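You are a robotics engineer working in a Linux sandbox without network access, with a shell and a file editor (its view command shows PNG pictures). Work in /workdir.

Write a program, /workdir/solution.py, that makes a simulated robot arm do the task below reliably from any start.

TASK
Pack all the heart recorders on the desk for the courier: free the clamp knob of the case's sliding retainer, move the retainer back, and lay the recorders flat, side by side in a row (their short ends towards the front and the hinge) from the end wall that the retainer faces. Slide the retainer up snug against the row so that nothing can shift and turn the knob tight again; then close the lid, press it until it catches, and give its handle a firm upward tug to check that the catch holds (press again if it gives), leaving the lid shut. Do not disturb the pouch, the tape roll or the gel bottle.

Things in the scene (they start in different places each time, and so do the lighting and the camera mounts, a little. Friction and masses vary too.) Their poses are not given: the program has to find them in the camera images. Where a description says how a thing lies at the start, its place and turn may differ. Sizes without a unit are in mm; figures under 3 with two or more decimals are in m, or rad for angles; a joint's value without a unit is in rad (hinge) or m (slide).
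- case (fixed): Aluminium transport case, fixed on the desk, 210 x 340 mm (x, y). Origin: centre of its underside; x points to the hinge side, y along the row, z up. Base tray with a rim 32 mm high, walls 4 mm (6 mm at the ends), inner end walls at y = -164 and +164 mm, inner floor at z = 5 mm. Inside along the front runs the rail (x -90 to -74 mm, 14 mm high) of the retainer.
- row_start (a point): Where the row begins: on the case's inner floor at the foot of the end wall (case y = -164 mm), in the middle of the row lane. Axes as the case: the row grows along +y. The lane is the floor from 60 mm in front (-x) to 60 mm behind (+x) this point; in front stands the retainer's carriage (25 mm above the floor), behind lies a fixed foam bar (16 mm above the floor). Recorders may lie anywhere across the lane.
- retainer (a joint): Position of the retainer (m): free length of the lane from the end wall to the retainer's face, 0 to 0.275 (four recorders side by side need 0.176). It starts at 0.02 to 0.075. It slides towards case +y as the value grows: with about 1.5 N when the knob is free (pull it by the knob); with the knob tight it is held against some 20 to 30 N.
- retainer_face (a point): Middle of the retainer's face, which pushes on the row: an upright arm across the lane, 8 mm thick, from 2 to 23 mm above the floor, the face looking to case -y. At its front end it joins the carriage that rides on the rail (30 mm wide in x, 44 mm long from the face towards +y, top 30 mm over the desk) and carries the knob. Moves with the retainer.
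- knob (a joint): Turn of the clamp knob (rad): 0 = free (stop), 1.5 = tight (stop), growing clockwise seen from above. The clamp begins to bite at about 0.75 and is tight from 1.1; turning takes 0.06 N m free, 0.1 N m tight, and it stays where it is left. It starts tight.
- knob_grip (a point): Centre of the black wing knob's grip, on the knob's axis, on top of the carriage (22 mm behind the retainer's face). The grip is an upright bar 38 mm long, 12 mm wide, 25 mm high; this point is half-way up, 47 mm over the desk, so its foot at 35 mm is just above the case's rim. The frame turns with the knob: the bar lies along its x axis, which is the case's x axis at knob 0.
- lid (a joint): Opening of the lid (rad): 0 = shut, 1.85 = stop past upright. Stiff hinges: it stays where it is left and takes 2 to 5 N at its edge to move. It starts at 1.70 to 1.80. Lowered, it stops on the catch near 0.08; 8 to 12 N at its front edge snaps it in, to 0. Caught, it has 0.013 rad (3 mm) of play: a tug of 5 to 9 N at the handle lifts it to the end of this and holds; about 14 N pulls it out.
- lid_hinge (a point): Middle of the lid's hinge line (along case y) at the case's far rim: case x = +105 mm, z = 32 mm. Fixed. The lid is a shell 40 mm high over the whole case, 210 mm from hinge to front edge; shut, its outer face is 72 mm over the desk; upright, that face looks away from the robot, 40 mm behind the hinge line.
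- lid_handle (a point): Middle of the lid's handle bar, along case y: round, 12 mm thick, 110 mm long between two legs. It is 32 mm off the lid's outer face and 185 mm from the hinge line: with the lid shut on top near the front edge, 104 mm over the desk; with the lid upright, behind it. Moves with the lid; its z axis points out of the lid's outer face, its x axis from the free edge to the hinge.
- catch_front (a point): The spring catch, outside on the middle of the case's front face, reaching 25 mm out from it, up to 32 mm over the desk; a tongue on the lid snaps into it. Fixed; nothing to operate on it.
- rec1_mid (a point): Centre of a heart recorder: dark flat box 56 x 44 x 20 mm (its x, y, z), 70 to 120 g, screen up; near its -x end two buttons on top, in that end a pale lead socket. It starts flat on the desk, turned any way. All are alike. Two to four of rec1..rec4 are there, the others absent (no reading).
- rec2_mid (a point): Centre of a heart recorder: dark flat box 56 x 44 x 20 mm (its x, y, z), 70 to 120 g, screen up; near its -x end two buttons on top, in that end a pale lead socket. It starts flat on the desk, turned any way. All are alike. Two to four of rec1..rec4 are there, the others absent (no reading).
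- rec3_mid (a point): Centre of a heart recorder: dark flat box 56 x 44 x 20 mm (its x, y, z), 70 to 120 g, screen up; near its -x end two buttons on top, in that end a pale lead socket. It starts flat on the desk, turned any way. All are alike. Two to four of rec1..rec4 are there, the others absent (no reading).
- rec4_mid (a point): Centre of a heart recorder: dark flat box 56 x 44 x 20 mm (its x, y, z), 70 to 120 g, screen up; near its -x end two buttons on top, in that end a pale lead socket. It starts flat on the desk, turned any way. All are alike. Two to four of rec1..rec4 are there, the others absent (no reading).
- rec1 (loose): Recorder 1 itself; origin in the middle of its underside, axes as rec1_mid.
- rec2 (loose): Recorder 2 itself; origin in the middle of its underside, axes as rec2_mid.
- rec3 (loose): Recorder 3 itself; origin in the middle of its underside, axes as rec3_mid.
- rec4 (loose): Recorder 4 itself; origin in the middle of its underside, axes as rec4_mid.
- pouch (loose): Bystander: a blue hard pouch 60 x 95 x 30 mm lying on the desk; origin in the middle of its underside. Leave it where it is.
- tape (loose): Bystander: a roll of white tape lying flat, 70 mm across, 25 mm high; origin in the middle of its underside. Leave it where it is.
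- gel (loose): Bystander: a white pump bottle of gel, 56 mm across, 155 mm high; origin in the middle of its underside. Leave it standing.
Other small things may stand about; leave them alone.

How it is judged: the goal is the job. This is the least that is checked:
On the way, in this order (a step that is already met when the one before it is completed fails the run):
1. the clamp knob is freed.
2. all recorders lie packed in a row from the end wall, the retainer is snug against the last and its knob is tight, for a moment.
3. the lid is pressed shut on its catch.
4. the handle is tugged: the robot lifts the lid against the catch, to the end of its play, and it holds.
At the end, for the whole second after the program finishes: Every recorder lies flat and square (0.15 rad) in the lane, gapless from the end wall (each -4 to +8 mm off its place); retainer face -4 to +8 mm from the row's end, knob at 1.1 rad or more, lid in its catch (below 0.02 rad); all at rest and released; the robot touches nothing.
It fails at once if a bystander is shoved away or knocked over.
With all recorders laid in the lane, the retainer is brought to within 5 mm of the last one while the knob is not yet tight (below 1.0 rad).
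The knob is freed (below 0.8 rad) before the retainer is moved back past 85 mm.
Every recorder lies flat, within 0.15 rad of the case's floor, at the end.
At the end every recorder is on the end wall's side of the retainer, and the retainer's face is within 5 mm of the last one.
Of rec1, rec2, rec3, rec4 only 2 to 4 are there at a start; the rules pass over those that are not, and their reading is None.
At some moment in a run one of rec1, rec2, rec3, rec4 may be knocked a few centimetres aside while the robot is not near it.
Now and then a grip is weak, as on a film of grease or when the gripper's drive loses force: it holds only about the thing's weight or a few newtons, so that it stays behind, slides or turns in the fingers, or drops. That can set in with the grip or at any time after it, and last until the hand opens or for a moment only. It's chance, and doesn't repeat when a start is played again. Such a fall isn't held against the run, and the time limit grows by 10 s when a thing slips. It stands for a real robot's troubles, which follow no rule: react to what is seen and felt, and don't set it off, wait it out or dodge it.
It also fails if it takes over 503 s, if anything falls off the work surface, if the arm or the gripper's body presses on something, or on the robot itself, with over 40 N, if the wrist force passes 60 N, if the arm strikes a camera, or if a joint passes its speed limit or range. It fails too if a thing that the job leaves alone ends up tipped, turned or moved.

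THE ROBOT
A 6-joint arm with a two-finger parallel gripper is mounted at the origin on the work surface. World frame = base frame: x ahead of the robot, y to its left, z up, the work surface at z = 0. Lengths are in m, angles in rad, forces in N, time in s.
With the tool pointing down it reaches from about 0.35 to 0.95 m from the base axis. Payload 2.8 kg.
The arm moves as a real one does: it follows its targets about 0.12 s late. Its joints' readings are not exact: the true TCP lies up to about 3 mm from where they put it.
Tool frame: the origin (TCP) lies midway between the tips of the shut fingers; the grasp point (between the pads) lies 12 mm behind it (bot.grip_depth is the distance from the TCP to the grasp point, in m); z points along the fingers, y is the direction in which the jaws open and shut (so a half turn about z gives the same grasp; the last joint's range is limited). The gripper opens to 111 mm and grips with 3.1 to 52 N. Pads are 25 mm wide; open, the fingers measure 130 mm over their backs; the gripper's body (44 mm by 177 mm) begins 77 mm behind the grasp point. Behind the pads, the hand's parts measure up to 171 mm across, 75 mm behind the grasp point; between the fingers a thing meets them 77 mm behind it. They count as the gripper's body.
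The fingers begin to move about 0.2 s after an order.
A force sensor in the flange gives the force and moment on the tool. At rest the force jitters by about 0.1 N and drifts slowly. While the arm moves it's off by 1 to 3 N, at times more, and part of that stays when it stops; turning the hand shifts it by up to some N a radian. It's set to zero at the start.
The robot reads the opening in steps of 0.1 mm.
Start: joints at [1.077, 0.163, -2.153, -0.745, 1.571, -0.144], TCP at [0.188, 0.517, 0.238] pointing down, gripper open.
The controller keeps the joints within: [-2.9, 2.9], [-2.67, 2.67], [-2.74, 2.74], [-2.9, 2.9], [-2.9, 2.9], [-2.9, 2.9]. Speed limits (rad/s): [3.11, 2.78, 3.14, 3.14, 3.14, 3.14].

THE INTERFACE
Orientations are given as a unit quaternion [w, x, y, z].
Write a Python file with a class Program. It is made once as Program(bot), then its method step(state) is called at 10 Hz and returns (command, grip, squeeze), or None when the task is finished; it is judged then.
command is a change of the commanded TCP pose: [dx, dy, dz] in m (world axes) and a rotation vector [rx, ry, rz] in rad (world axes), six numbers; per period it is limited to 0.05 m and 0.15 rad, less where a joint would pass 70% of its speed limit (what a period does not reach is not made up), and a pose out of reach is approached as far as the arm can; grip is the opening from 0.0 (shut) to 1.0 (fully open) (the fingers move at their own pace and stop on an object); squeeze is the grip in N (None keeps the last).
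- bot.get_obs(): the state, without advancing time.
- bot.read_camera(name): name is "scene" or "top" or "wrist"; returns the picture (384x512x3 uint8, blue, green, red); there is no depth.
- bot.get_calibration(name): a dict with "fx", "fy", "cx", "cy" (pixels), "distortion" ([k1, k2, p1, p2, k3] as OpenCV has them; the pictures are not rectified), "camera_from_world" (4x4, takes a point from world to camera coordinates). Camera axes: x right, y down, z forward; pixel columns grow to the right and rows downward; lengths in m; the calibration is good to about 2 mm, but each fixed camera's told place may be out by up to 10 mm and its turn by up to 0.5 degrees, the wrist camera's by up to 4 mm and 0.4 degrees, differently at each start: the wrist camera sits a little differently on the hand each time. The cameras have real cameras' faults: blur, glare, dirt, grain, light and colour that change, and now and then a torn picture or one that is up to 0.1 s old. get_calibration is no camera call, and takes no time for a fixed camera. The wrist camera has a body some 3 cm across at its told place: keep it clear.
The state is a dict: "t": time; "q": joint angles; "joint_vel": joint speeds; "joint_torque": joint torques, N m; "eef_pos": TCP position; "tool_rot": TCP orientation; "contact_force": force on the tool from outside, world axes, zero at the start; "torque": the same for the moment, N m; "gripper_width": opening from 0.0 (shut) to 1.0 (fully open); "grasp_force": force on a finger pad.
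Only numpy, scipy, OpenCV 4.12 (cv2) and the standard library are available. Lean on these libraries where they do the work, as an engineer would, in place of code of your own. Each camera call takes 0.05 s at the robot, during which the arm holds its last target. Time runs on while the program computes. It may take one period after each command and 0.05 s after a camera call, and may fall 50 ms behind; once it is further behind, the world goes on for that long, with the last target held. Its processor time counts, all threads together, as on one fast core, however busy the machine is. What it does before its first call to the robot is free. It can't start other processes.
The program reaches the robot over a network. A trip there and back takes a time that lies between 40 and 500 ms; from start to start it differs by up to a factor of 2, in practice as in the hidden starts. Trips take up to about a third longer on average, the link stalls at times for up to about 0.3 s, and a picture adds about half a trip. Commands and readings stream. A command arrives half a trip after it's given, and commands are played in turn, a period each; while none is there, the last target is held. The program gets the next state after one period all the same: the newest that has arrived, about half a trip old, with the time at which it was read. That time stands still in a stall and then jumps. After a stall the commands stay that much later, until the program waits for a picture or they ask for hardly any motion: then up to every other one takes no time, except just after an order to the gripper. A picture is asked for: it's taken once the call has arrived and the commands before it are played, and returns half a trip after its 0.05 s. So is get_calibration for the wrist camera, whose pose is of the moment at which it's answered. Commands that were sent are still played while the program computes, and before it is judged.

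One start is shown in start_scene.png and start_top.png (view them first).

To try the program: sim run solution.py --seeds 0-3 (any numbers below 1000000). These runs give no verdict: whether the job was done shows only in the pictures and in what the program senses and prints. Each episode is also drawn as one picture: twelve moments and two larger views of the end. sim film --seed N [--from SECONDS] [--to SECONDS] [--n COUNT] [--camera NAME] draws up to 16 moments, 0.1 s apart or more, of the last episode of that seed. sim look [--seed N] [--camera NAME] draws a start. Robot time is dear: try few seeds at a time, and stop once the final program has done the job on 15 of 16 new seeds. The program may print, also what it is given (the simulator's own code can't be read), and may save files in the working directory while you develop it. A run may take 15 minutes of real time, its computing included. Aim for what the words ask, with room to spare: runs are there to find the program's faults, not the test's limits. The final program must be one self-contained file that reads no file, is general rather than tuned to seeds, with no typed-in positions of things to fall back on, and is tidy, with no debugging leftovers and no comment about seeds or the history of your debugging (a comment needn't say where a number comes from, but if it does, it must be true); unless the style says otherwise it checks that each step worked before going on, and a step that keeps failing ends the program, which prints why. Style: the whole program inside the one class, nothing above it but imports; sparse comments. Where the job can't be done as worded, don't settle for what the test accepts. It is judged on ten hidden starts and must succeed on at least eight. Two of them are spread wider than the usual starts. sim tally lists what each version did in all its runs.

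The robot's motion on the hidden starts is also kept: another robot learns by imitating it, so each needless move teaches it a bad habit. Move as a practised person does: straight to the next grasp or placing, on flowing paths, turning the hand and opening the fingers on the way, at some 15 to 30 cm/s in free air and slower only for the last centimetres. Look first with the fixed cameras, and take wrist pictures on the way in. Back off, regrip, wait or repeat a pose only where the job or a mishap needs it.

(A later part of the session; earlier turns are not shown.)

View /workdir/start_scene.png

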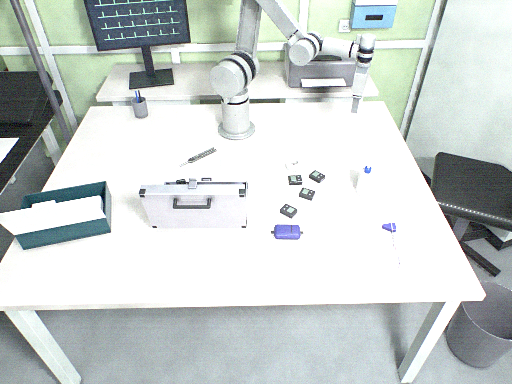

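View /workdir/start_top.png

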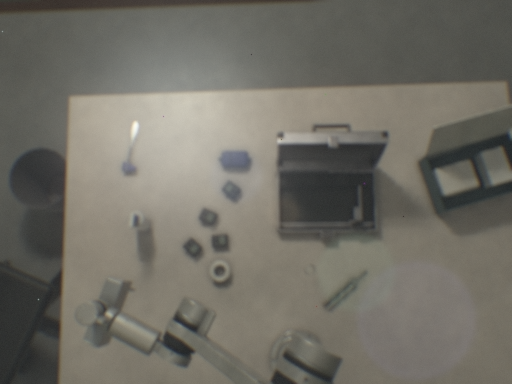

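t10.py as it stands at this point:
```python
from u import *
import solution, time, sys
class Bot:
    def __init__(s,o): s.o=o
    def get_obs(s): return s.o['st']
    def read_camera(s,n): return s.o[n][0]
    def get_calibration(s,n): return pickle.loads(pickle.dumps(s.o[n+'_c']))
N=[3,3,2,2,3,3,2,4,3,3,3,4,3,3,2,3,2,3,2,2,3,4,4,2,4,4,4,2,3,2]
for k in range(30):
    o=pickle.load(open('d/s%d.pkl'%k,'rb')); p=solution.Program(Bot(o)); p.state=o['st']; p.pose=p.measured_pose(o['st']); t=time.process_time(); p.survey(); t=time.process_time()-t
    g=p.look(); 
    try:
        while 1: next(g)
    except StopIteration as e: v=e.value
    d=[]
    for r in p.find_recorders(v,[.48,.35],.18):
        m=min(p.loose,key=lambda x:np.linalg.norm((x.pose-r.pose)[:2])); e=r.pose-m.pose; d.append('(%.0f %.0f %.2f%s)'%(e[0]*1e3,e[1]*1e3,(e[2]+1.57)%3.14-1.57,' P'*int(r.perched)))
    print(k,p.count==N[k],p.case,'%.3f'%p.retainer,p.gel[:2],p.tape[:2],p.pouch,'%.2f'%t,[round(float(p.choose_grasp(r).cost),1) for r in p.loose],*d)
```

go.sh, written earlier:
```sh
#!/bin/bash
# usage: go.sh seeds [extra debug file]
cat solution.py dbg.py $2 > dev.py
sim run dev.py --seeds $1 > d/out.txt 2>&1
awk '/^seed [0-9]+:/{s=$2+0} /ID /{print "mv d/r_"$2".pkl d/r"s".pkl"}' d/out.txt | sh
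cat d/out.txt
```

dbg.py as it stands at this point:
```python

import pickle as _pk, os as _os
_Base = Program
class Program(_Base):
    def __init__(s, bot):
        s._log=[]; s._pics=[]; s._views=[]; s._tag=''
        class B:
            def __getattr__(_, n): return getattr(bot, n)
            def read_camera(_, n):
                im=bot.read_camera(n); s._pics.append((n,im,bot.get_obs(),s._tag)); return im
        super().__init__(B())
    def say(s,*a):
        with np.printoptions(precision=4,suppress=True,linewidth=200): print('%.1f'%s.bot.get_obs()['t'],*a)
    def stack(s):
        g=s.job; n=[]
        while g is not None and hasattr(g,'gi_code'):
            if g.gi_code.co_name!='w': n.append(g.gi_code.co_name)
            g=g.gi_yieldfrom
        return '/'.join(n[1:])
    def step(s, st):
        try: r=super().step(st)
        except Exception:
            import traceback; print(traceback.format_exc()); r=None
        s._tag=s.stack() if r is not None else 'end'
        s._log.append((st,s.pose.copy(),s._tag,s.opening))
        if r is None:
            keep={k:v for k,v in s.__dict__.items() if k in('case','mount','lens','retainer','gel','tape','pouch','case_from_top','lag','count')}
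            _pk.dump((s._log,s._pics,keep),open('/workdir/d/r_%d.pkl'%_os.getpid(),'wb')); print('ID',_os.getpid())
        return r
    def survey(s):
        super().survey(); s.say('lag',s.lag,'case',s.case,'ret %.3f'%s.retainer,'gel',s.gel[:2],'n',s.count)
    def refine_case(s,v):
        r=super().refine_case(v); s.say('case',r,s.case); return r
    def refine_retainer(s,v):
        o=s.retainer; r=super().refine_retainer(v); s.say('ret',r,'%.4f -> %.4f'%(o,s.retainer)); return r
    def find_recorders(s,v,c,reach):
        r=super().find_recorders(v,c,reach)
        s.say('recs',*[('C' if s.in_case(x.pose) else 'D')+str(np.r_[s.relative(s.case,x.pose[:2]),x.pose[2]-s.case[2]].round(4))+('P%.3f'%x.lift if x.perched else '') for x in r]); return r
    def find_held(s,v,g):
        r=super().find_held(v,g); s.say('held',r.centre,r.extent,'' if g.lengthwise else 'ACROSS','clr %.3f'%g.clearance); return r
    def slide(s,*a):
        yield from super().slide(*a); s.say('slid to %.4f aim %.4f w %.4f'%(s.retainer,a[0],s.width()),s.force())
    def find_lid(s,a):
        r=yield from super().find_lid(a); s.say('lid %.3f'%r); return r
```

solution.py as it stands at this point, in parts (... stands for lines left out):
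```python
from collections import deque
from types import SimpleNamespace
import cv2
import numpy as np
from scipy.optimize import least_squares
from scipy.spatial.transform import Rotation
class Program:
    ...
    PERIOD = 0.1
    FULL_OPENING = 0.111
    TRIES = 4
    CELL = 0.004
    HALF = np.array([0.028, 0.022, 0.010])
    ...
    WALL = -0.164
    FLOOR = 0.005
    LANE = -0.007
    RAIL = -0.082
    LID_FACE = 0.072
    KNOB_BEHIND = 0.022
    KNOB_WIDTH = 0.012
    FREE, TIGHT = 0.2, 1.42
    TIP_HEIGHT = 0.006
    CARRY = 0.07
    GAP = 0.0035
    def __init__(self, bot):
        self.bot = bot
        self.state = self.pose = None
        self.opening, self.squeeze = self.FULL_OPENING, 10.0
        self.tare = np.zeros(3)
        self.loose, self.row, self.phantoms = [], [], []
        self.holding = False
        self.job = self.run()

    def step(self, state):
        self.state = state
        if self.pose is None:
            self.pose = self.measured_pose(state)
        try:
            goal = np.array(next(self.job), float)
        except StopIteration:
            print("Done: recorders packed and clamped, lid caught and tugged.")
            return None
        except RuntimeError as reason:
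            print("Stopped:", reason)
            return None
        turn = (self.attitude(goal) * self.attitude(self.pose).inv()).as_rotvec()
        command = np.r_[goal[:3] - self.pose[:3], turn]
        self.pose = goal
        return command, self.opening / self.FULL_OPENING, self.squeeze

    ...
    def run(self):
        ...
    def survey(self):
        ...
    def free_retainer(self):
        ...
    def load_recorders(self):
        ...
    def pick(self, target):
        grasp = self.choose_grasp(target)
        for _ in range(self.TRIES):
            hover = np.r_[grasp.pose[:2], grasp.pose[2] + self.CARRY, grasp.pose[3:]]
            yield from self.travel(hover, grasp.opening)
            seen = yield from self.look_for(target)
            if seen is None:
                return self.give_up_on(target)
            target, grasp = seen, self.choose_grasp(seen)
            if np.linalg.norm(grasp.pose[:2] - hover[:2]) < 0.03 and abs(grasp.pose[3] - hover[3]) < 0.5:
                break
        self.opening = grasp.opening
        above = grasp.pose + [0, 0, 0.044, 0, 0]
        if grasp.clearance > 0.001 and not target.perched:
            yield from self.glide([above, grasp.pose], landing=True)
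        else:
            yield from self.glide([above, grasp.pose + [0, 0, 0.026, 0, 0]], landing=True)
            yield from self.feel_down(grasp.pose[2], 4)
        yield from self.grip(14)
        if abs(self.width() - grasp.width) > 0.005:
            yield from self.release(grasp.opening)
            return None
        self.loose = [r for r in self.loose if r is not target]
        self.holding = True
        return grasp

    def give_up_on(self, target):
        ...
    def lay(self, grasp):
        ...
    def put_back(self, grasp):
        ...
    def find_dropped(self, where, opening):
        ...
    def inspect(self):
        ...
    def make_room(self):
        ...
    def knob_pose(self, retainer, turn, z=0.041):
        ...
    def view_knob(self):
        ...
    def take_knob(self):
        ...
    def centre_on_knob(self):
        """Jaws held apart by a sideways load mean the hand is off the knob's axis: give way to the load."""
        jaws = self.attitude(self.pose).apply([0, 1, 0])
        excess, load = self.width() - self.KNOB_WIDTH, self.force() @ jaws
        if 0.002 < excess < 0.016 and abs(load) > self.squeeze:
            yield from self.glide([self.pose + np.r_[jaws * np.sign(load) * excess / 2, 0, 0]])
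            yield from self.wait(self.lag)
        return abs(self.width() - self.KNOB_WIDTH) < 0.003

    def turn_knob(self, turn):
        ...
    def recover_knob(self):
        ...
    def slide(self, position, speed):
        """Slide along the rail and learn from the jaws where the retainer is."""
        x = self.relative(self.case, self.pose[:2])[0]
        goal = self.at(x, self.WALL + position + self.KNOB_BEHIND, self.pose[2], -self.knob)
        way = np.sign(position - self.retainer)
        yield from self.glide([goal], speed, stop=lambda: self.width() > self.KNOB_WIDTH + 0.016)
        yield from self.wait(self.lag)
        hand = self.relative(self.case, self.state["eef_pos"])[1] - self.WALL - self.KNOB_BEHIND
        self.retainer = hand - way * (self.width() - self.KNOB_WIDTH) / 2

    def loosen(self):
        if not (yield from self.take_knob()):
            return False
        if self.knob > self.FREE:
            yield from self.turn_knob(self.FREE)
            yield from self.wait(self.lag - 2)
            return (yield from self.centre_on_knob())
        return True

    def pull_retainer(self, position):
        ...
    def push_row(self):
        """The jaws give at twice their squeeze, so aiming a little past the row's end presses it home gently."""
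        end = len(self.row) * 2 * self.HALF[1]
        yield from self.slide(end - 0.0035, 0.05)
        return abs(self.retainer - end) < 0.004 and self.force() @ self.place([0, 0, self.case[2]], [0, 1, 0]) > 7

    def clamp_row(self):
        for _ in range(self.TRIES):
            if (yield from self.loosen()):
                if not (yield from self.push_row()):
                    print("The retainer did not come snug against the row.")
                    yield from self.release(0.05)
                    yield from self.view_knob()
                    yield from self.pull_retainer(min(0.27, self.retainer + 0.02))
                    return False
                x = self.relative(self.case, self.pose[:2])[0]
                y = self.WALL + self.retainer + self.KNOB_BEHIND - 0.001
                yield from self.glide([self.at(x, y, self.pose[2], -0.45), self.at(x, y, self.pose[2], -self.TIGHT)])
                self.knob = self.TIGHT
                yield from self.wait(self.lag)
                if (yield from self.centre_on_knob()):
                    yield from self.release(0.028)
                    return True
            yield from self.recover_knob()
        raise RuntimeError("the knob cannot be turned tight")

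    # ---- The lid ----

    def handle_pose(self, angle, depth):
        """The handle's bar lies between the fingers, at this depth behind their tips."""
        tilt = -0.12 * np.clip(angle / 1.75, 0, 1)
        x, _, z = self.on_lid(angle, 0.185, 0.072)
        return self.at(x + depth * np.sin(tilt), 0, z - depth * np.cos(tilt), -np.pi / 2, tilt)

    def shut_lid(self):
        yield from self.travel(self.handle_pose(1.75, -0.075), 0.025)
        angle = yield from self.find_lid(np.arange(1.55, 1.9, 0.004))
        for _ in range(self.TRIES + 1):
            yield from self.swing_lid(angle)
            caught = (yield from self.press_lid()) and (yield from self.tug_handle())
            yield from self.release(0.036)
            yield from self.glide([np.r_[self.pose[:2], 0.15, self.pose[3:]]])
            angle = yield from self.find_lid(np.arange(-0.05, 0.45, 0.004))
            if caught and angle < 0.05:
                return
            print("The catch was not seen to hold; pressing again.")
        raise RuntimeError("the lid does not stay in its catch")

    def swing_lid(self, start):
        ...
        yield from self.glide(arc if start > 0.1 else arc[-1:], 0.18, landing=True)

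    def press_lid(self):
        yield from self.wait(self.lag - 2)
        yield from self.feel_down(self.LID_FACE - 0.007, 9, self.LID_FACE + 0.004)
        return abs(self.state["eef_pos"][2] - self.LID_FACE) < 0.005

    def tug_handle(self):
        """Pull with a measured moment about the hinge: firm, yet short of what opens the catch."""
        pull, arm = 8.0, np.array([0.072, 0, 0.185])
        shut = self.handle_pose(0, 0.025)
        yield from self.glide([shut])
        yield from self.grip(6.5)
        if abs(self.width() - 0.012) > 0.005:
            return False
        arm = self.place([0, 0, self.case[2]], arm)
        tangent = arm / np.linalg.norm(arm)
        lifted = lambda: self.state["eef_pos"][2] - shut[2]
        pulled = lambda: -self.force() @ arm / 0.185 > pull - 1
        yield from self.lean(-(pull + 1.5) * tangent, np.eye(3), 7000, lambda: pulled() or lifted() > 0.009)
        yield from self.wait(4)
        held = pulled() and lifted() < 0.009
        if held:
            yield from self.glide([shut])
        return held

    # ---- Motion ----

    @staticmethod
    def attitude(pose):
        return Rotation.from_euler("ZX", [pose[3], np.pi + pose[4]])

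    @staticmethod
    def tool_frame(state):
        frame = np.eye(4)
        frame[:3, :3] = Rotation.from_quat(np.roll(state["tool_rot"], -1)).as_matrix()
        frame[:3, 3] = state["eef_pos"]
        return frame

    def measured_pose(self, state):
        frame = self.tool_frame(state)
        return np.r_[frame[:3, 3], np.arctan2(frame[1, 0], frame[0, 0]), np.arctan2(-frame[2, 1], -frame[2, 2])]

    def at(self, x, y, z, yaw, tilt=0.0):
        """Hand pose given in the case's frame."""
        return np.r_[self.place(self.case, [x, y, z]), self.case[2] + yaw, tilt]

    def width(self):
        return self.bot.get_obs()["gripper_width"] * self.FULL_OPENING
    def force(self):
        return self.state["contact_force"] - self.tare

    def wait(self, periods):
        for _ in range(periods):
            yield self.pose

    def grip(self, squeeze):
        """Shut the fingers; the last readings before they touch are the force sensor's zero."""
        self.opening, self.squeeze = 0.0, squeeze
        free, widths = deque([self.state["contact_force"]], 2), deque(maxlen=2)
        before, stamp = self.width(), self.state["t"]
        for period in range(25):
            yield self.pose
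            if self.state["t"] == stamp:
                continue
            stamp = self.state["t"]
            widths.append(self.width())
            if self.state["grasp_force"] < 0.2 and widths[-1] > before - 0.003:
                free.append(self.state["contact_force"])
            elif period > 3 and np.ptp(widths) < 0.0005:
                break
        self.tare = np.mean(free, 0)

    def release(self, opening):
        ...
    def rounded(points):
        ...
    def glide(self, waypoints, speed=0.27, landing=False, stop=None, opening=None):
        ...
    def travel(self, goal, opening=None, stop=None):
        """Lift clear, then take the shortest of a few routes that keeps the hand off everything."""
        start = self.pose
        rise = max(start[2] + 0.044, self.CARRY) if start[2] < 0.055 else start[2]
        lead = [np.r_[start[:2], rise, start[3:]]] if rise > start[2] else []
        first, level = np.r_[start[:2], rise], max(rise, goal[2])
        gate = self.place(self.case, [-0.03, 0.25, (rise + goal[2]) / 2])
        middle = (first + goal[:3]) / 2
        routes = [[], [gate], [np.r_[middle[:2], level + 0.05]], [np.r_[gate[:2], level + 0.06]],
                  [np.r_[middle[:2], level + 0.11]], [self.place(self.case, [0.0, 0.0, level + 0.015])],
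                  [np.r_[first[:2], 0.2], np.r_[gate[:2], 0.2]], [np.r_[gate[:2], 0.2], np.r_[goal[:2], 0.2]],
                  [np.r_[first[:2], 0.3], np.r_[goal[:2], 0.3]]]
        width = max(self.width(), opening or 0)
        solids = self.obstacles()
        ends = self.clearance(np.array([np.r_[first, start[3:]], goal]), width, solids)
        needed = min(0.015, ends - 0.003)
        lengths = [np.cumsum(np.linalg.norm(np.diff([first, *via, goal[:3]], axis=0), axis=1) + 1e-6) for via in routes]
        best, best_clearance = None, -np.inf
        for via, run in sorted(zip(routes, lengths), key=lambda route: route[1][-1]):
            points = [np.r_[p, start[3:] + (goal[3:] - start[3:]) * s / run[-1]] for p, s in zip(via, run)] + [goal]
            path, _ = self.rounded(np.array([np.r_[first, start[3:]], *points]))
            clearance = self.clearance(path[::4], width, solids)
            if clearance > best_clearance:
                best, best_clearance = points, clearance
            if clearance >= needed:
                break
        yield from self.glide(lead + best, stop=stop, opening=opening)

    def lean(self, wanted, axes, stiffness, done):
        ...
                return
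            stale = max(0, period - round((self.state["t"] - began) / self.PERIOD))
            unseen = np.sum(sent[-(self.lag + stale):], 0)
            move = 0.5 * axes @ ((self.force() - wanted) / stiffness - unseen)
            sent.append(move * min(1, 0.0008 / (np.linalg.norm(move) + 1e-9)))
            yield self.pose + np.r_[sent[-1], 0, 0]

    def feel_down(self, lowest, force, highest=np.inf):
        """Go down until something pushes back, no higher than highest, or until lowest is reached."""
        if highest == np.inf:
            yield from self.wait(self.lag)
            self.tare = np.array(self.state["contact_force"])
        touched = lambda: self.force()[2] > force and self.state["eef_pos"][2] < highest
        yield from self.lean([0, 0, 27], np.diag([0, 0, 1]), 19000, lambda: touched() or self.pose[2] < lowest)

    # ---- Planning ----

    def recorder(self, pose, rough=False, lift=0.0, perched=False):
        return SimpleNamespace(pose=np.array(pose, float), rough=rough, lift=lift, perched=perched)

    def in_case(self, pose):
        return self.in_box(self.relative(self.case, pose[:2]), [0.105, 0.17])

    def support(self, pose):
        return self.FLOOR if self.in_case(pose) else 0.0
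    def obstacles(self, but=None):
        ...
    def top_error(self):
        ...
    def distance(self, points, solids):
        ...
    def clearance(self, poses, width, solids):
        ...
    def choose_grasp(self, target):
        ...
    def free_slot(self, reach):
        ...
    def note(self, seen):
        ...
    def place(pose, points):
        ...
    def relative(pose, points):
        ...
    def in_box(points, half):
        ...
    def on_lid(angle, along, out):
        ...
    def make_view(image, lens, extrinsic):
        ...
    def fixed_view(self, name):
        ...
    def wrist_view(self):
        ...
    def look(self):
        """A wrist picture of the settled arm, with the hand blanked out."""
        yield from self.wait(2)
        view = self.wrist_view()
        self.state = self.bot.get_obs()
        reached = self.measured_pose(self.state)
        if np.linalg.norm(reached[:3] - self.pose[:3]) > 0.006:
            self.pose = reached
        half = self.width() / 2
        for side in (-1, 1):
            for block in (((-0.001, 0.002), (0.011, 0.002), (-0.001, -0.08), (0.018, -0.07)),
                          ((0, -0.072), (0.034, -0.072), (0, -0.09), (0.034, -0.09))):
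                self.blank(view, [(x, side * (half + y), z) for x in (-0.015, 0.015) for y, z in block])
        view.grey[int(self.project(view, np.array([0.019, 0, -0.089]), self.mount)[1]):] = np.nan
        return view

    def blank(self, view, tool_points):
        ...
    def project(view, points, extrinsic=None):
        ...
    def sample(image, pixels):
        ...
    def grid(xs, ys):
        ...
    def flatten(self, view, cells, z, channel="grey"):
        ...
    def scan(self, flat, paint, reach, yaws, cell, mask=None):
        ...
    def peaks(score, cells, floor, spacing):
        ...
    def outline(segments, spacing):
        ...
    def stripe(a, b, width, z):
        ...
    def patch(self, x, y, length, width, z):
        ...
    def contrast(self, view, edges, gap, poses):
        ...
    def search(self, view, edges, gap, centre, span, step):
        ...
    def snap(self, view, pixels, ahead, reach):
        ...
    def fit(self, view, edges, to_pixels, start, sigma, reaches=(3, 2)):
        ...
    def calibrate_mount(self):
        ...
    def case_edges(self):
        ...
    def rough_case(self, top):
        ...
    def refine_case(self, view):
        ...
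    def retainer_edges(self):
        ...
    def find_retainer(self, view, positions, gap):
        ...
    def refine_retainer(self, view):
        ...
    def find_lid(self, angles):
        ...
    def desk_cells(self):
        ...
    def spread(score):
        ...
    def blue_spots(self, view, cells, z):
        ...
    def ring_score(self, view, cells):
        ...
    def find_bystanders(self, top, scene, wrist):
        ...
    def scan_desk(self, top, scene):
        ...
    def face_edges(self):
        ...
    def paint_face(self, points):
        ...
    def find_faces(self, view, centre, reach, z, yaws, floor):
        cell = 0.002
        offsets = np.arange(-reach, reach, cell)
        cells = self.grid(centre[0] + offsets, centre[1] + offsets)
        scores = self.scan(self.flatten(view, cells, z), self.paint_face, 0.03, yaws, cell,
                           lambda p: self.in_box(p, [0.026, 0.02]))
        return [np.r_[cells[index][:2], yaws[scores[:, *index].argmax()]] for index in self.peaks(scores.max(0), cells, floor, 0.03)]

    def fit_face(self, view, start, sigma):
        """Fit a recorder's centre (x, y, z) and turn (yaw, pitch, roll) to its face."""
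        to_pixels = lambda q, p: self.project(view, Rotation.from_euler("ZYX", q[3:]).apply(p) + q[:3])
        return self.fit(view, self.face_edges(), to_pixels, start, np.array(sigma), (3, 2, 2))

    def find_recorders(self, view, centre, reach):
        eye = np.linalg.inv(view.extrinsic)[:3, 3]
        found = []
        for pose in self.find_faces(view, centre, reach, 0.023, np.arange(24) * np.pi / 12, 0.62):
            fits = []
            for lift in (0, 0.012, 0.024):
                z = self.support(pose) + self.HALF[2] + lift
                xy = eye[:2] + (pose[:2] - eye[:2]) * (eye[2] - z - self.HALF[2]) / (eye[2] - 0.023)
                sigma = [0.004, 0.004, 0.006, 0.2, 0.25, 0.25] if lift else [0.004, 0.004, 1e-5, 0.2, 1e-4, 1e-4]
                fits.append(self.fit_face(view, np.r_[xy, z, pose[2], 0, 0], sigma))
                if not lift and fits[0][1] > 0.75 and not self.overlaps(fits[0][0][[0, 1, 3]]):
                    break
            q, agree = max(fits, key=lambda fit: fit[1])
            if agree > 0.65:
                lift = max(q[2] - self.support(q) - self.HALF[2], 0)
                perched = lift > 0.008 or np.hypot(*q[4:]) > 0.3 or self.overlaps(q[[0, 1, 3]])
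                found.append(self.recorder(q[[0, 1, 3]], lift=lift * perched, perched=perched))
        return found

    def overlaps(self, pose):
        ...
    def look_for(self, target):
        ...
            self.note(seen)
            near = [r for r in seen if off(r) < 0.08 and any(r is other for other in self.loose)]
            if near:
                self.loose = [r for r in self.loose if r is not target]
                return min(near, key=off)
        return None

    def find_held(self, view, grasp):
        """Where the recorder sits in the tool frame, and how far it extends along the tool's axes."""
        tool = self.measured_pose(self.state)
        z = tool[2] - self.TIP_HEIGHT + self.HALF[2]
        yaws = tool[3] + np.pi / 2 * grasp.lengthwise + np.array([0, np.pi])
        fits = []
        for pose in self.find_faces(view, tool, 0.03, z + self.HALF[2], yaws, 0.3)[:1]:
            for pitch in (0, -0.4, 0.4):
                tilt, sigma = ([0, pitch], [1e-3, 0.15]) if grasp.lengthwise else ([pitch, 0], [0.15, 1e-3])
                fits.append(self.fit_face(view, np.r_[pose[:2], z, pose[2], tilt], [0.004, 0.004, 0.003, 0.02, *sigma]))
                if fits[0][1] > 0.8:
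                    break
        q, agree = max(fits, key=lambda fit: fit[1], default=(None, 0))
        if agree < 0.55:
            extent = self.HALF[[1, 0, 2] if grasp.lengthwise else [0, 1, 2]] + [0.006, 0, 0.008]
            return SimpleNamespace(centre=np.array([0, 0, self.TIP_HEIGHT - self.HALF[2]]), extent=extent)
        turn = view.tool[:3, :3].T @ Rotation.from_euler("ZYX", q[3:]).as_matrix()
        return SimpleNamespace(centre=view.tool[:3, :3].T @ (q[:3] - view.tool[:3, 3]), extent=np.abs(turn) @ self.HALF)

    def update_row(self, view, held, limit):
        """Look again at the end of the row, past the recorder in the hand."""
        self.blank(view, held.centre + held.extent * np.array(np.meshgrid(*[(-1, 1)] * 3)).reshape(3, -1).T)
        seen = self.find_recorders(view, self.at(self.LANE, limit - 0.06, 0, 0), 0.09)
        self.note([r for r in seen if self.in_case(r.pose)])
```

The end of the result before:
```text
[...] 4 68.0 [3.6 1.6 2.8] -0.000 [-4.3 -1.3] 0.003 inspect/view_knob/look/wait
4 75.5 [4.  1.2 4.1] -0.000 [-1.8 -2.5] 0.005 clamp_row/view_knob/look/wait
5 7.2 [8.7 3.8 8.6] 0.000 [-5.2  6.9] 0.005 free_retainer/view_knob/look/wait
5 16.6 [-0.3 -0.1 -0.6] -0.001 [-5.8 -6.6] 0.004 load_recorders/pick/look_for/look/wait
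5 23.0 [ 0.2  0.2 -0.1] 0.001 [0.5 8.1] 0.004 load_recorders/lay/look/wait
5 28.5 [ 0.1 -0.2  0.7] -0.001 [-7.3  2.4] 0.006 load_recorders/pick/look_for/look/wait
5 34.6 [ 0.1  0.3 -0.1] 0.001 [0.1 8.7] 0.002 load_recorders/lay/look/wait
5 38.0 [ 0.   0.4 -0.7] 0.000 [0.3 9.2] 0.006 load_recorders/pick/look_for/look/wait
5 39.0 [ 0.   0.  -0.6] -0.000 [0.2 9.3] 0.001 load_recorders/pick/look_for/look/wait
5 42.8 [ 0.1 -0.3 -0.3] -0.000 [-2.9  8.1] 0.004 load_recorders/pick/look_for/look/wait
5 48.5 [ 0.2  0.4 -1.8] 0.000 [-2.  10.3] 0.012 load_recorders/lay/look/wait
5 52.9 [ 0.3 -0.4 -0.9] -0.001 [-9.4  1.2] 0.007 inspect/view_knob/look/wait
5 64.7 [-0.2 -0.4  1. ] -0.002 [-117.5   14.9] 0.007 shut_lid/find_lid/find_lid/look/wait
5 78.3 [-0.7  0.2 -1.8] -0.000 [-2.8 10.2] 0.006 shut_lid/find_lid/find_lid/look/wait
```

```bash
cd /workdir; cat > ed.py <<'E'
class Ed:
    def __init__(s,f='solution.py'): s.f=f; s.s=open(f).read()
    def r(s,a,b):
        assert s.s.count(a)==1,(s.s.count(a),a); s.s=s.s.replace(a,b)
    def d(s,name,new):
        a=s.s.index('    def %s('%name); import re
        m=re.search(r'\n\n    (def |@|# ----)',s.s[a:]); b=a+m.start()+1 if m else len(s.s)
        s.s=s.s[:a]+new.lstrip('\n')+s.s[b:] if new else s.s[:a]+s.s[b+1:]
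    def w(s): open(s.f,'w').write(s.s)
E
python3 - <<'E'
from ed import Ed
e=Ed()
e.r("self.state = self.pose = None","self.state = self.pose = self.rotation = None")
e.r("            self.pose = self.measured_pose(state)\n        try","            self.adopt_measured_pose()\n        try")
e.r('''        turn = (self.attitude(goal) * self.attitude(self.pose).inv()).as_rotvec()
        command = np.r_[goal[:3] - self.pose[:3], turn]
        self.pose = goal
''','''        rotation = self.attitude(goal)
        command = np.r_[goal[:3] - self.pose[:3], (rotation * self.rotation.inv()).as_rotvec()]
        self.pose, self.rotation = goal, rotation
''')
e.r('''    def at(self, x''','''    def adopt_measured_pose(self):
        self.pose = self.measured_pose(self.state)
        self.rotation = Rotation.from_matrix(self.tool_frame(self.state)[:3, :3])

    def at(self, x''')
e.r('''        reached = self.measured_pose(self.state)
        if np.linalg.norm(reached[:3] - self.pose[:3]) > 0.006:
            self.pose = reached
''','''        # The controller does not make up for motion it had to cut short.
        if np.linalg.norm(view.tool[:3, 3] - self.pose[:3]) > 0.0035 and np.abs(self.state["joint_vel"]).max() < 0.02:
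            self.adopt_measured_pose()
''')
e.r('''    def grip(self, squeeze):''','''    def settle(self):
        """Wait until the readings show the arm at its target, or at rest short of it."""
        recent = deque(maxlen=3)
        for period in range(25):
            if not recent or self.state["t"] > recent[-1]["t"]:
                recent.append(self.state)
            error = self.measured_pose(self.state) - self.pose
            still = np.ptp([np.r_[s["eef_pos"], 0.1 * s["gripper_width"], 0.05 * s["q"][5]] for s in recent], axis=0).max() < 0.0004
            if np.linalg.norm(error * [1, 1, 1, 0.05, 0]) < 0.0015 or (period > self.lag and still):
                return
            yield self.pose

    def grip(self, squeeze):''')
e.r('''        routes = [[], [gate], [np.r_[middle''','''        outward = middle * np.r_[[max(1, 0.5 / np.linalg.norm(middle[:2]))] * 2, 1]
        routes = [[], [outward], [outward + [0, 0, 0.06]], [gate], [np.r_[middle''')
e.r('''            clearance = self.clearance(path[::4], width, solids)
''','''            radius = np.linalg.norm(path[:, :2], axis=1)
            if radius.min() < min(0.39, radius[0], radius[-1]) - 0.005:
                continue
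            clearance = self.clearance(path[::4], width, solids)
''')
e.r("best, best_clearance = None, -np.inf","best, best_clearance = [goal], -np.inf")
e.r('''excess / 2, 0, 0]])
            yield from self.wait(self.lag)''','''excess / 2, 0, 0]])
            yield from self.settle()''')
e.r('''self.KNOB_WIDTH + 0.016)
        yield from self.wait(self.lag)''','''self.KNOB_WIDTH + 0.016)
        yield from self.settle()''')
e.r('''            yield from self.turn_knob(self.FREE)
            yield from self.wait(self.lag - 2)
            return (yield from self.centre_on_knob())
''','''            return (yield from self.turn_knob(self.FREE))
''')
e.d('turn_knob','''
    def turn_knob(self, turn, shift=0.0):
        """The bar has turned with the hand if the pads still lie flat on it."""
        centre = self.pose[:3] + self.place([0, 0, self.case[2]], [0, shift, 0])
        yield from self.glide([np.r_[centre, self.case[2] - (0.8 * self.knob + 0.2 * turn), 0],
                               np.r_[centre, self.case[2] - turn, 0]])
        self.knob = turn
        yield from self.settle()
        return (yield from self.centre_on_knob())
''')
e.r('''                x = self.relative(self.case, self.pose[:2])[0]
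                y = self.WALL + self.retainer + self.KNOB_BEHIND - 0.001
                yield from self.glide([self.at(x, y, self.pose[2], -0.45), self.at(x, y, self.pose[2], -self.TIGHT)])
                self.knob = self.TIGHT
                yield from self.wait(self.lag)
                if (yield from self.centre_on_knob()):
''','''                overshoot = self.WALL + self.retainer + self.KNOB_BEHIND - self.relative(self.case, self.pose[:2])[1]
                if (yield from self.turn_knob(self.TIGHT, overshoot - 0.0015)):
''')
e.r("end - 0.0035, 0.05","end - 0.005, 0.07")
e.d('handle_pose','''
    def handle_pose(self, angle, depth, tilt=None):
        """The handle's bar lies between the fingers, at this depth behind their tips."""
        tilt = -0.12 * np.clip(angle / 1.75, 0, 1) if tilt is None else tilt
        x, _, z = self.on_lid(angle, 0.185, 0.072)
        return self.at(x + depth * np.sin(tilt), 0, z - depth * np.cos(tilt), -np.pi / 2, tilt)
''')
e.d('tug_handle','''
    def tug_handle(self):
        """Pull with the fingers along the handle's arc: the squeeze then sets how hard they can pull before they slide."""
        tilt = -np.arctan2(0.072, 0.185)
        shut = self.handle_pose(0, 0.022, tilt)
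        self.opening = 0.025
        yield from self.glide([self.handle_pose(0, 0.025, 0.2 * tilt), shut])
        yield from self.grip(4.6)
        if abs(self.width() - 0.012) > 0.008:
            return False
        up = -self.attitude(shut).apply([0, 0, 1])
        firm, adjusted = 0, -self.lag
        for period in range(28 + self.lag):
            pull = -self.force() @ up * np.hypot(0.072, 0.185) / 0.185
            firm = firm + 1 if pull > 6.8 else 0
            if firm == 3:
                yield from self.glide([shut])
                return True
            sliding = (self.state["eef_pos"] - shut[:3]) @ up > 0.0045
            if sliding and not firm and period > adjusted + self.lag:
                self.squeeze, adjusted = min(self.squeeze * 8.5 / max(pull, 5.5), 8), period
            yield self.pose + np.r_[up, 0, 0] * (0.0005 if period < 28 else 0)
        return False
''')
e.r("np.r_[self.pose[:2], 0.15, self.pose[3:]]])\n            angle","self.handle_pose(0, -0.035, self.pose[4] / 2)])\n            angle")
e.r("yield from self.wait(self.lag - 2)\n        yield from self.feel_down(self.LID_FACE - 0.007, 9, self.LID_FACE + 0.004)","yield from self.settle()\n        yield from self.feel_down(self.LID_FACE - 0.007, 7, self.LID_FACE + 0.004)")
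e.d('lean','')
e.d('feel_down','''
    def feel_down(self, lowest, force, highest=np.inf):
        """Creep down until something below highest pushes back, counting the motion the readings do not show yet."""
        stiffness, most = 19000, 28
        sent, began = [0.0], self.state["t"]
        for period in range(120):
            felt = self.force()[2]
            if self.pose[2] < lowest or (felt > force and self.state["eef_pos"][2] < highest):
                return
            stale = max(0, period - round((self.state["t"] - began) / self.PERIOD))
            sent.append(0.5 * ((most - felt) / stiffness - sum(sent[-(self.lag + stale):])))
            yield self.pose - [0, 0, sent[-1], 0, 0]
''')
e.r('''landing=True)
            yield from self.feel_down(grasp''','''landing=True)
            yield from self.settle()
            self.tare = np.array(self.state["contact_force"])
            yield from self.feel_down(grasp''')
e.d('fit_face','''
    def fit_face(self, view, start, sigma):
        """A recorder's centre (x, y, z) and turn (yaw, pitch, roll), and how like its face the picture is there."""
        to_pixels = lambda q, p: self.project(view, Rotation.from_euler("ZYX", q[3:]).apply(p) + q[:3])
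        q, _ = self.fit(view, self.face_edges(), to_pixels, start, np.array(sigma), (3, 2, 2))
        cells = self.grid(np.arange(-0.024, 0.025, 0.001), np.arange(-0.018, 0.0185, 0.001)) + [0, 0, self.HALF[2]]
        seen = self.sample(view.grey, to_pixels(q, cells.reshape(-1, 3))[None])[0]
        pattern = cv2.GaussianBlur(self.paint_face(cells).astype(np.float32), (0, 0), 1.2).ravel()
        known = np.isfinite(seen)
        if known.mean() < 0.7 or np.ptp(seen[known]) < 1:
            return q, 0.0
        return q, np.corrcoef(seen[known], pattern[known])[0, 1]
''')
e.r('''fits[0][1] > 0.75 and not''','''fits[0][1] > 0.88 and not''')
e.r('''            q, agree = max(fits, key=lambda fit: fit[1])
            if agree > 0.65:''','''            q, likeness = max(fits[:1] + [(q, score - 0.06) for q, score in fits[1:]], key=lambda fit: fit[1])
            if likeness > 0.78:''')
e.d('find_held','''
    def find_held(self, view, grasp):
        """Where the recorder sits in the tool frame, and how far it extends along the tool's axes."""
        tool = self.measured_pose(self.state)
        z = tool[2] - (grasp.pose[2] - self.support(grasp.pose) - grasp.target.lift) + self.HALF[2]
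        yaws = tool[3] + np.pi / 2 * grasp.lengthwise + np.array([0, np.pi])
        fits = []
        for pose in self.find_faces(view, tool, 0.03, z + self.HALF[2], yaws, 0.3)[:1]:
            fits.append(self.fit_face(view, np.r_[pose[:2], z, pose[2], 0, 0], [0.004, 0.004, 1e-5, 0.02, 1e-4, 1e-4]))
            if fits[0][1] > 0.9 and np.linalg.norm(fits[0][0][:2] - tool[:2]) < 0.004:
                break
            # It has slid or swung in the fingers.
            for swing in (0, -0.4, 0.4):
                tilt, sigma = ([0, swing], [1e-3, 0.15]) if grasp.lengthwise else ([swing, 0], [0.15, 1e-3])
                fits.append(self.fit_face(view, np.r_[pose[:2], z, pose[2], tilt], [0.004, 0.004, 0.004, 0.02, *sigma]))
        q, likeness = max(fits, key=lambda fit: fit[1], default=(None, 0))
        if likeness < 0.7:
            extent = self.HALF[[1, 0, 2] if grasp.lengthwise else [0, 1, 2]] + [0.006, 0, 0.008]
            return SimpleNamespace(centre=np.array([0, 0, self.TIP_HEIGHT - self.HALF[2]]), extent=extent)
        into_tool = view.tool[:3, :3].T
        turn = into_tool @ Rotation.from_euler("ZYX", q[3:]).as_matrix()
        return SimpleNamespace(centre=into_tool @ (q[:3] - view.tool[:3, 3]), extent=np.abs(turn) @ self.HALF)
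''')
e.w()
d=Ed('dbg.py')
d.r("    def find_held","""    def fit_face(s,v,a,b):
        r=super().fit_face(v,a,b); s.__dict__.setdefault('_lk',[]).append('%.2f'%r[1]); return r
    def find_held""")
d.r("for x in r]); return r","for x in r],' '.join(s.__dict__.pop('_lk',[]))); return r")
d.r("%g.clearance)","%g.clearance,' '.join(s.__dict__.pop('_lk',[])))")
d.w()
E
sed -i 's/p.pose=p.measured_pose(o\[.st.\])/p.adopt_measured_pose()/' t10.py; python3 t10.py | cut -d']' -f5-; ./go.sh 0-1
```

```text
 0.92 [0.0, 0.0, 0.0] (-12 5 -0.00) (-8 -1 0.09)
 0.92 [0.0, 0.0, 7.8] (3 -9 -0.04) (4 -12 0.12)
 0.95 [0.0, 0.0] (-10 2 -0.06)
 0.88 [0.0, 0.0] (3 18 0.12)
 0.95 [0.0, 0.0, 0.0] (0 2 0.12)
 0.94 [0.0, 0.0, 0.0] (-4 9 0.06)
 0.92 [0.0, 0.0]
 0.97 [0.0, 0.0, 0.0, 0.0] (3 6 0.14) (3 2 0.10)
 0.97 [0.0, 0.0, 0.0]
 0.95 [0.0, 0.0, 0.0] (-13 2 0.06) (-24 7 1.45)
 0.92 [0.0, 0.0, 0.0] (-3 1 -0.01)
 0.93 [0.0, 0.0, 0.0, 0.0] (12 -3 -0.14)
 0.85 [0.0, 0.0, 2.0] (-13 5 0.11) (-3 -12 0.11)
 0.98 [0.0, 0.0, 0.0] (-24 9 0.09)
 0.97 [0.0, 0.0]
 0.95 [0.0, 0.0, 0.0]
 0.84 [0.0, 0.0]
 0.91 [0.0, 0.0, 0.0] (11 -9 0.04)
 0.92 [0.0, 0.0]
 0.90 [0.0, 0.0] (-8 -14 -0.12)
 0.87 [0.0, 0.0, 0.0]
 0.93 [0.0, 0.0, 0.0, 0.0] (-7 -11 -0.00)
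 0.96 [0.0, 0.0, 0.0, 0.0] (1 6 0.01) (-7 20 -0.04)
 0.87 [0.0, 0.0]
 0.94 [0.0, 0.0, 0.0, 0.0] (3 -2 0.13)
 0.79 [0.0, 0.0, 0.0, 0.0] (17 7 0.03) (10 6 -0.02)
 0.85 [0.0, 0.0, 7.8, 0.0] (-3 11 0.06) (6 -6 -0.10)
 0.90 [0.0, 0.0] (2 9 0.18)
 0.91 [0.0, 0.0, 0.0]
 0.84 [0.0, 0.0]
seed 0: ran (125.04 s, 6.41 s of it while the program computed)
  peaks (forces smoothed over 0.04 s; joint_speed as a share of its limit): {'wrist_N': 41.99, 'joint_speed': 0.54}
  printed:
    2.3 lag 6 case [ 0.507 -0.189 -0.125] ret 0.062 gel [0.388 0.608] n 3
    7.6 case True [ 0.5034 -0.1902 -0.1142]
    7.6 ret True 0.0620 -> 0.0640
    13.3 slid to 0.1919 aim 0.1925 w 0.0120 [-5.3107  6.803   8.0124]
    16.8 recs D[0.0208 0.3843 0.9086] 0.94 0.00 0.00 0.00 0.00 0.00 0.00 0.63 0.64 0.63
    22.5 held [ 0.001   0.0011 -0.0044] [0.0225 0.0281 0.011 ]  clr 0.027 0.88 0.88 0.88 0.87
    22.6 recs 0.66 0.67 0.66
    29.2 recs D[-0.122   0.5869  2.2919] 0.91 0.68 0.67 0.61 0.66 0.65 0.63 0.63 0.61 0.57 0.00 0.00 0.00 0.63 0.60 0.56
    35.9 held [ 0.     0.    -0.004] [0.028 0.028 0.018]  clr 0.020 0.00 0.00 0.00 0.00
    36.1 recs 0.78 0.78 0.78 0.55 0.60 0.63 0.31 0.33 0.37 0.54 0.34 0.23
    42.1 recs 0.64 0.40 0.31 0.58 0.57 0.56
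    43.0 recs 0.64 0.39 0.30 0.60 0.58 0.39
    46.6 case True [ 0.5029 -0.1906 -0.1102]
    46.6 ret True 0.1919 -> 0.1943
    47.1 recs C[-0.01   -0.0847 -0.0032] C[-0.0069 -0.1378  0.0026] 0.94 0.91 0.72 0.72 0.72 0.59 0.32 0.29 0.60 0.61 0.63 0.00 0.00 0.00 0.70 0.71 0.71 0.37 0.38 0.37 0.00 0.00 0.00 0.00 0.00 0.00
    53.0 slid to 0.0875 aim 0.0830 w 0.0120 [3.6593 3.1429 7.6943]
    The retainer did not come snug against the row.
    54.9 case True [ 0.5025 -0.1881 -0.1079]
    54.9 ret True 0.0875 -> 0.0881
    57.9 slid to 0.1087 aim 0.1081 w 0.0120 [-1.315  -0.7717  4.0584]
    59.9 case True [ 0.5036 -0.1915 -0.1114]
    59.9 ret True 0.1087 -> 0.1120
    60.2 recs C[-0.0072 -0.1422  0.0031] C[-0.0101 -0.0979 -0.0032] 0.90 0.80 0.80 0.80 0.72 0.73 0.73 0.68 0.67 0.68 0.70 0.71 0.70 0.00 0.00 0.00 0.57 0.56 0.56 0.00 0.00 0.00
    62.4 case True [ 0.502  -0.1899 -0.1103]
    62.4 ret True 0.1120 -> 0.1119
    66.0 slid to 0.0858 aim 0.0830 w 0.0120 [ 0.8087  7.02   11.1415]
    68.3 slid to 0.2706 aim 0.2700 w 0.0120 [  4.6177  -2.6695 -12.055 ]
    70.2 case True [ 0.5033 -0.1912 -0.1088]
    70.2 ret True 0.2706 -> 0.2735
    70.8 recs C[-0.0099 -0.0975  0.0086] 0.94 0.70 0.70 0.69 0.62 0.64 0.65 0.39 0.38 0.34 0.71 0.72 0.73 0.00 0.00 0.00 0.00 0.00 0.00 0.46 0.44 0.41 0.00 0.00 0.00 0.00 0.00 0.00
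    72.1 recs C[-0.0114 -0.0968  0.011 ] 0.94 0.71 0.71 0.70 0.58 0.60 0.62 0.72 0.73 0.72 0.33 0.35 0.34 0.00 0.00 0.00 0.64 0.63 0.63 0.63 0.24 0.13 0.00 0.00 0.00 0.00 0.00 0.00
    77.5 recs 0.00 0.00 0.00 0.00 0.00 0.00 0.00 0.00 0.00 0.64 0.62 0.58 0.65 0.63 0.13 0.59 0.55 0.27
    78.6 recs 0.00 0.00 0.00 0.00 0.00 0.00 0.64 0.36 0.29 0.00 0.00 0.00 0.63 0.62 0.57
    79.8 recs 0.00 0.00 0.00 0.00 0.00 0.00 0.00 0.00 0.00 0.64 0.37 0.29 0.63 0.60 0.56
    80.8 recs 0.00 0.00 0.00 0.00 0.00 0.00 0.64 0.37 0.30 0.00 0.00 0.00
    84.1 case True [ 0.5025 -0.1911 -0.1082]
    84.1 ret True 0.2735 -> 0.2735
    84.7 recs C[-0.0099 -0.0976  0.0061] 0.93 0.70 0.69 0.69 0.38 0.37 0.34 0.61 0.62 0.64 0.72 0.73 0.72 0.00 0.00 0.00 0.21 0.11 0.05 0.63 0.63 0.47 0.00 0.00 0.00 0.00 0.00 0.00
    92.8 slid to 0.0871 aim 0.0390 w 0.0919 [-7.7049 23.1057  1.5935]
    The retainer did not come snug against the row.
    95.0 case True [ 0.5016 -0.1899 -0.111 ]
    95.0 ret True 0.0871 -> 0.0875
    98.2 slid to 0.1046 aim 0.1075 w 0.0120 [-11.9126  -0.4081  -1.7007]
    100.2 case True [ 0.5021 -0.1922 -0.113 ]
    100.2 ret True 0.1046 -> 0.1063
    100.6 recs C[-0.0071 -0.1429  0.0045] C[-0.0101 -0.0987 -0.0018] 0.88 0.88 0.88 0.82 0.82 0.81 0.74 0.74 0.74 0.69 0.68 0.69 0.58 0.57 0.57 0.70 0.71 0.72 0.00 0.00 0.00
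    105.0 slid to 0.0877 aim 0.0830 w 0.0120 [ 7.5886 15.7842 12.2107]
    111.0 lid 1.764
    123.5 lid 0.028
    Done: recorders packed and clamped, lid caught and tugged.
    ID 17094
seed 1: ran (88.78 s, 4.35 s of it while the program computed)
  peaks (forces smoothed over 0.04 s; joint_speed as a share of its limit): {'wrist_N': 19.19, 'joint_speed': 0.4}
  printed:
    2.5 lag 8 case [ 0.484 -0.168  0.11 ] ret 0.036 gel [0.532 0.528] n 3
    7.6 case True [ 0.4942 -0.186   0.1125]
    7.6 ret True 0.0360 -> 0.0369
    14.1 slid to 0.1932 aim 0.1925 w 0.0120 [-5.8227 -7.6344 -0.9371]
    17.5 recs D[-0.0136  0.3217  0.7173] 0.91 0.00 0.00 0.00 0.71 0.70 0.69 0.69 0.70 0.69 0.64 0.65 0.64 0.64 0.64 0.64 0.00 0.00 0.00
    23.0 held [ 0.     0.    -0.004] [0.028 0.028 0.018]  clr 0.077 0.00 0.00 0.00 0.00
    23.2 recs 0.71 0.72 0.72 0.60 0.51 0.53 0.53 0.50 0.46
    28.9 recs D[0.0703 0.532  0.5225] 0.90 0.70 0.68 0.66 0.64 0.63 0.61 0.50 0.59 0.53
    35.1 held [ 0.0016  0.0012 -0.004 ] [0.022  0.028  0.0101]  clr 0.063 0.90 0.89 0.89 0.89
    35.3 recs C[-0.0091 -0.1301  0.0038] 0.95 0.61 0.62 0.66 0.00 0.00 0.00
    41.8 recs D[0.0177 0.6526 0.6188] 0.82 0.80 0.76 0.67 0.67 0.67 0.63 0.63 0.63 0.00 0.00 0.00 0.64 0.63 0.62
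    47.9 held [ 0.     0.    -0.004] [0.034 0.022 0.018] ACROSS clr 0.001 0.42 0.41 0.41 0.58
    48.2 recs C[-0.0202 -0.1181 -0.138 ] C[-0.0094 -0.075  -0.1355] 0.97 0.97 0.71 0.70 0.22 0.00 0.00 0.00 -0.02 -0.07 -0.10 0.63 0.63 0.64 0.61 0.61 0.57
    56.5 case True [ 0.4929 -0.1879  0.1124]
    56.5 ret True 0.1932 -> 0.1944
    61.2 slid to 0.0887 aim 0.0830 w 0.0120 [ 2.1169 12.8625 14.0547]
    63.6 slid to 0.2704 aim 0.2700 w 0.0120 [-7.4891 -2.1548 -6.7791]
    65.8 case True [ 0.4944 -0.1867  0.1134]
    65.8 ret True 0.2704 -> 0.2694
    66.2 recs C[-0.0056 -0.0981  0.0132] 0.96 0.78 0.76 0.69 0.74 0.81 0.81 0.47 0.47 0.49 0.62 0.62 0.63 0.00 0.00 0.00
    67.4 recs C[-0.0061 -0.0977  0.0131] 0.96 0.76 0.73 0.72 0.74 0.79 0.81 0.00 0.00 0.00 0.48 0.50 0.51 0.61 0.61 0.62
    73.1 recs D[0.0173 0.6542 0.621 ] 0.82 0.78 0.78 0.72 0.69 0.65 0.67 0.66 0.63 0.00 0.00 0.00 0.59 0.59 0.62 0.59 0.60 0.61
    79.3 held [ 0.     0.    -0.004] [0.034 0.022 0.018] ACROSS clr 0.001 0.57 0.56 0.56 0.66
    79.5 recs C[-0.0062 -0.099   0.0089] C[-0.0126 -0.1433  0.0161] 0.96 0.96 0.00 0.00 0.00 0.63 0.62 0.60
    83.4 case True [ 0.4932 -0.1862  0.114 ]
    83.4 ret True 0.2694 -> 0.2694
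    83.8 recs C[-0.0056 -0.098   0.0102] C[-0.0071 -0.0335  0.0118] 0.96 0.95 0.78 0.77 0.76 0.74 0.77 0.81 0.49 0.47 0.48 0.00 0.00 0.00 0.61 0.62 0.62
    85.0 recs C[-0.005  -0.0984  0.0088] C[-0.0065 -0.0338  0.01  ] 0.95 0.95 0.78 0.77 0.50 0.74 0.78 0.81 0.41 0.45 0.46 0.60 0.60 0.59 0.00 0.00 0.00 0.00 0.00 0.00
    Stopped: a recorder is missing or does not lie screen up
    ID 17092
seed 0 drawn, picture: /workdir/pics/film_36_0.png
seed 1 drawn, picture: /workdir/pics/film_36_1.png
2 run
```

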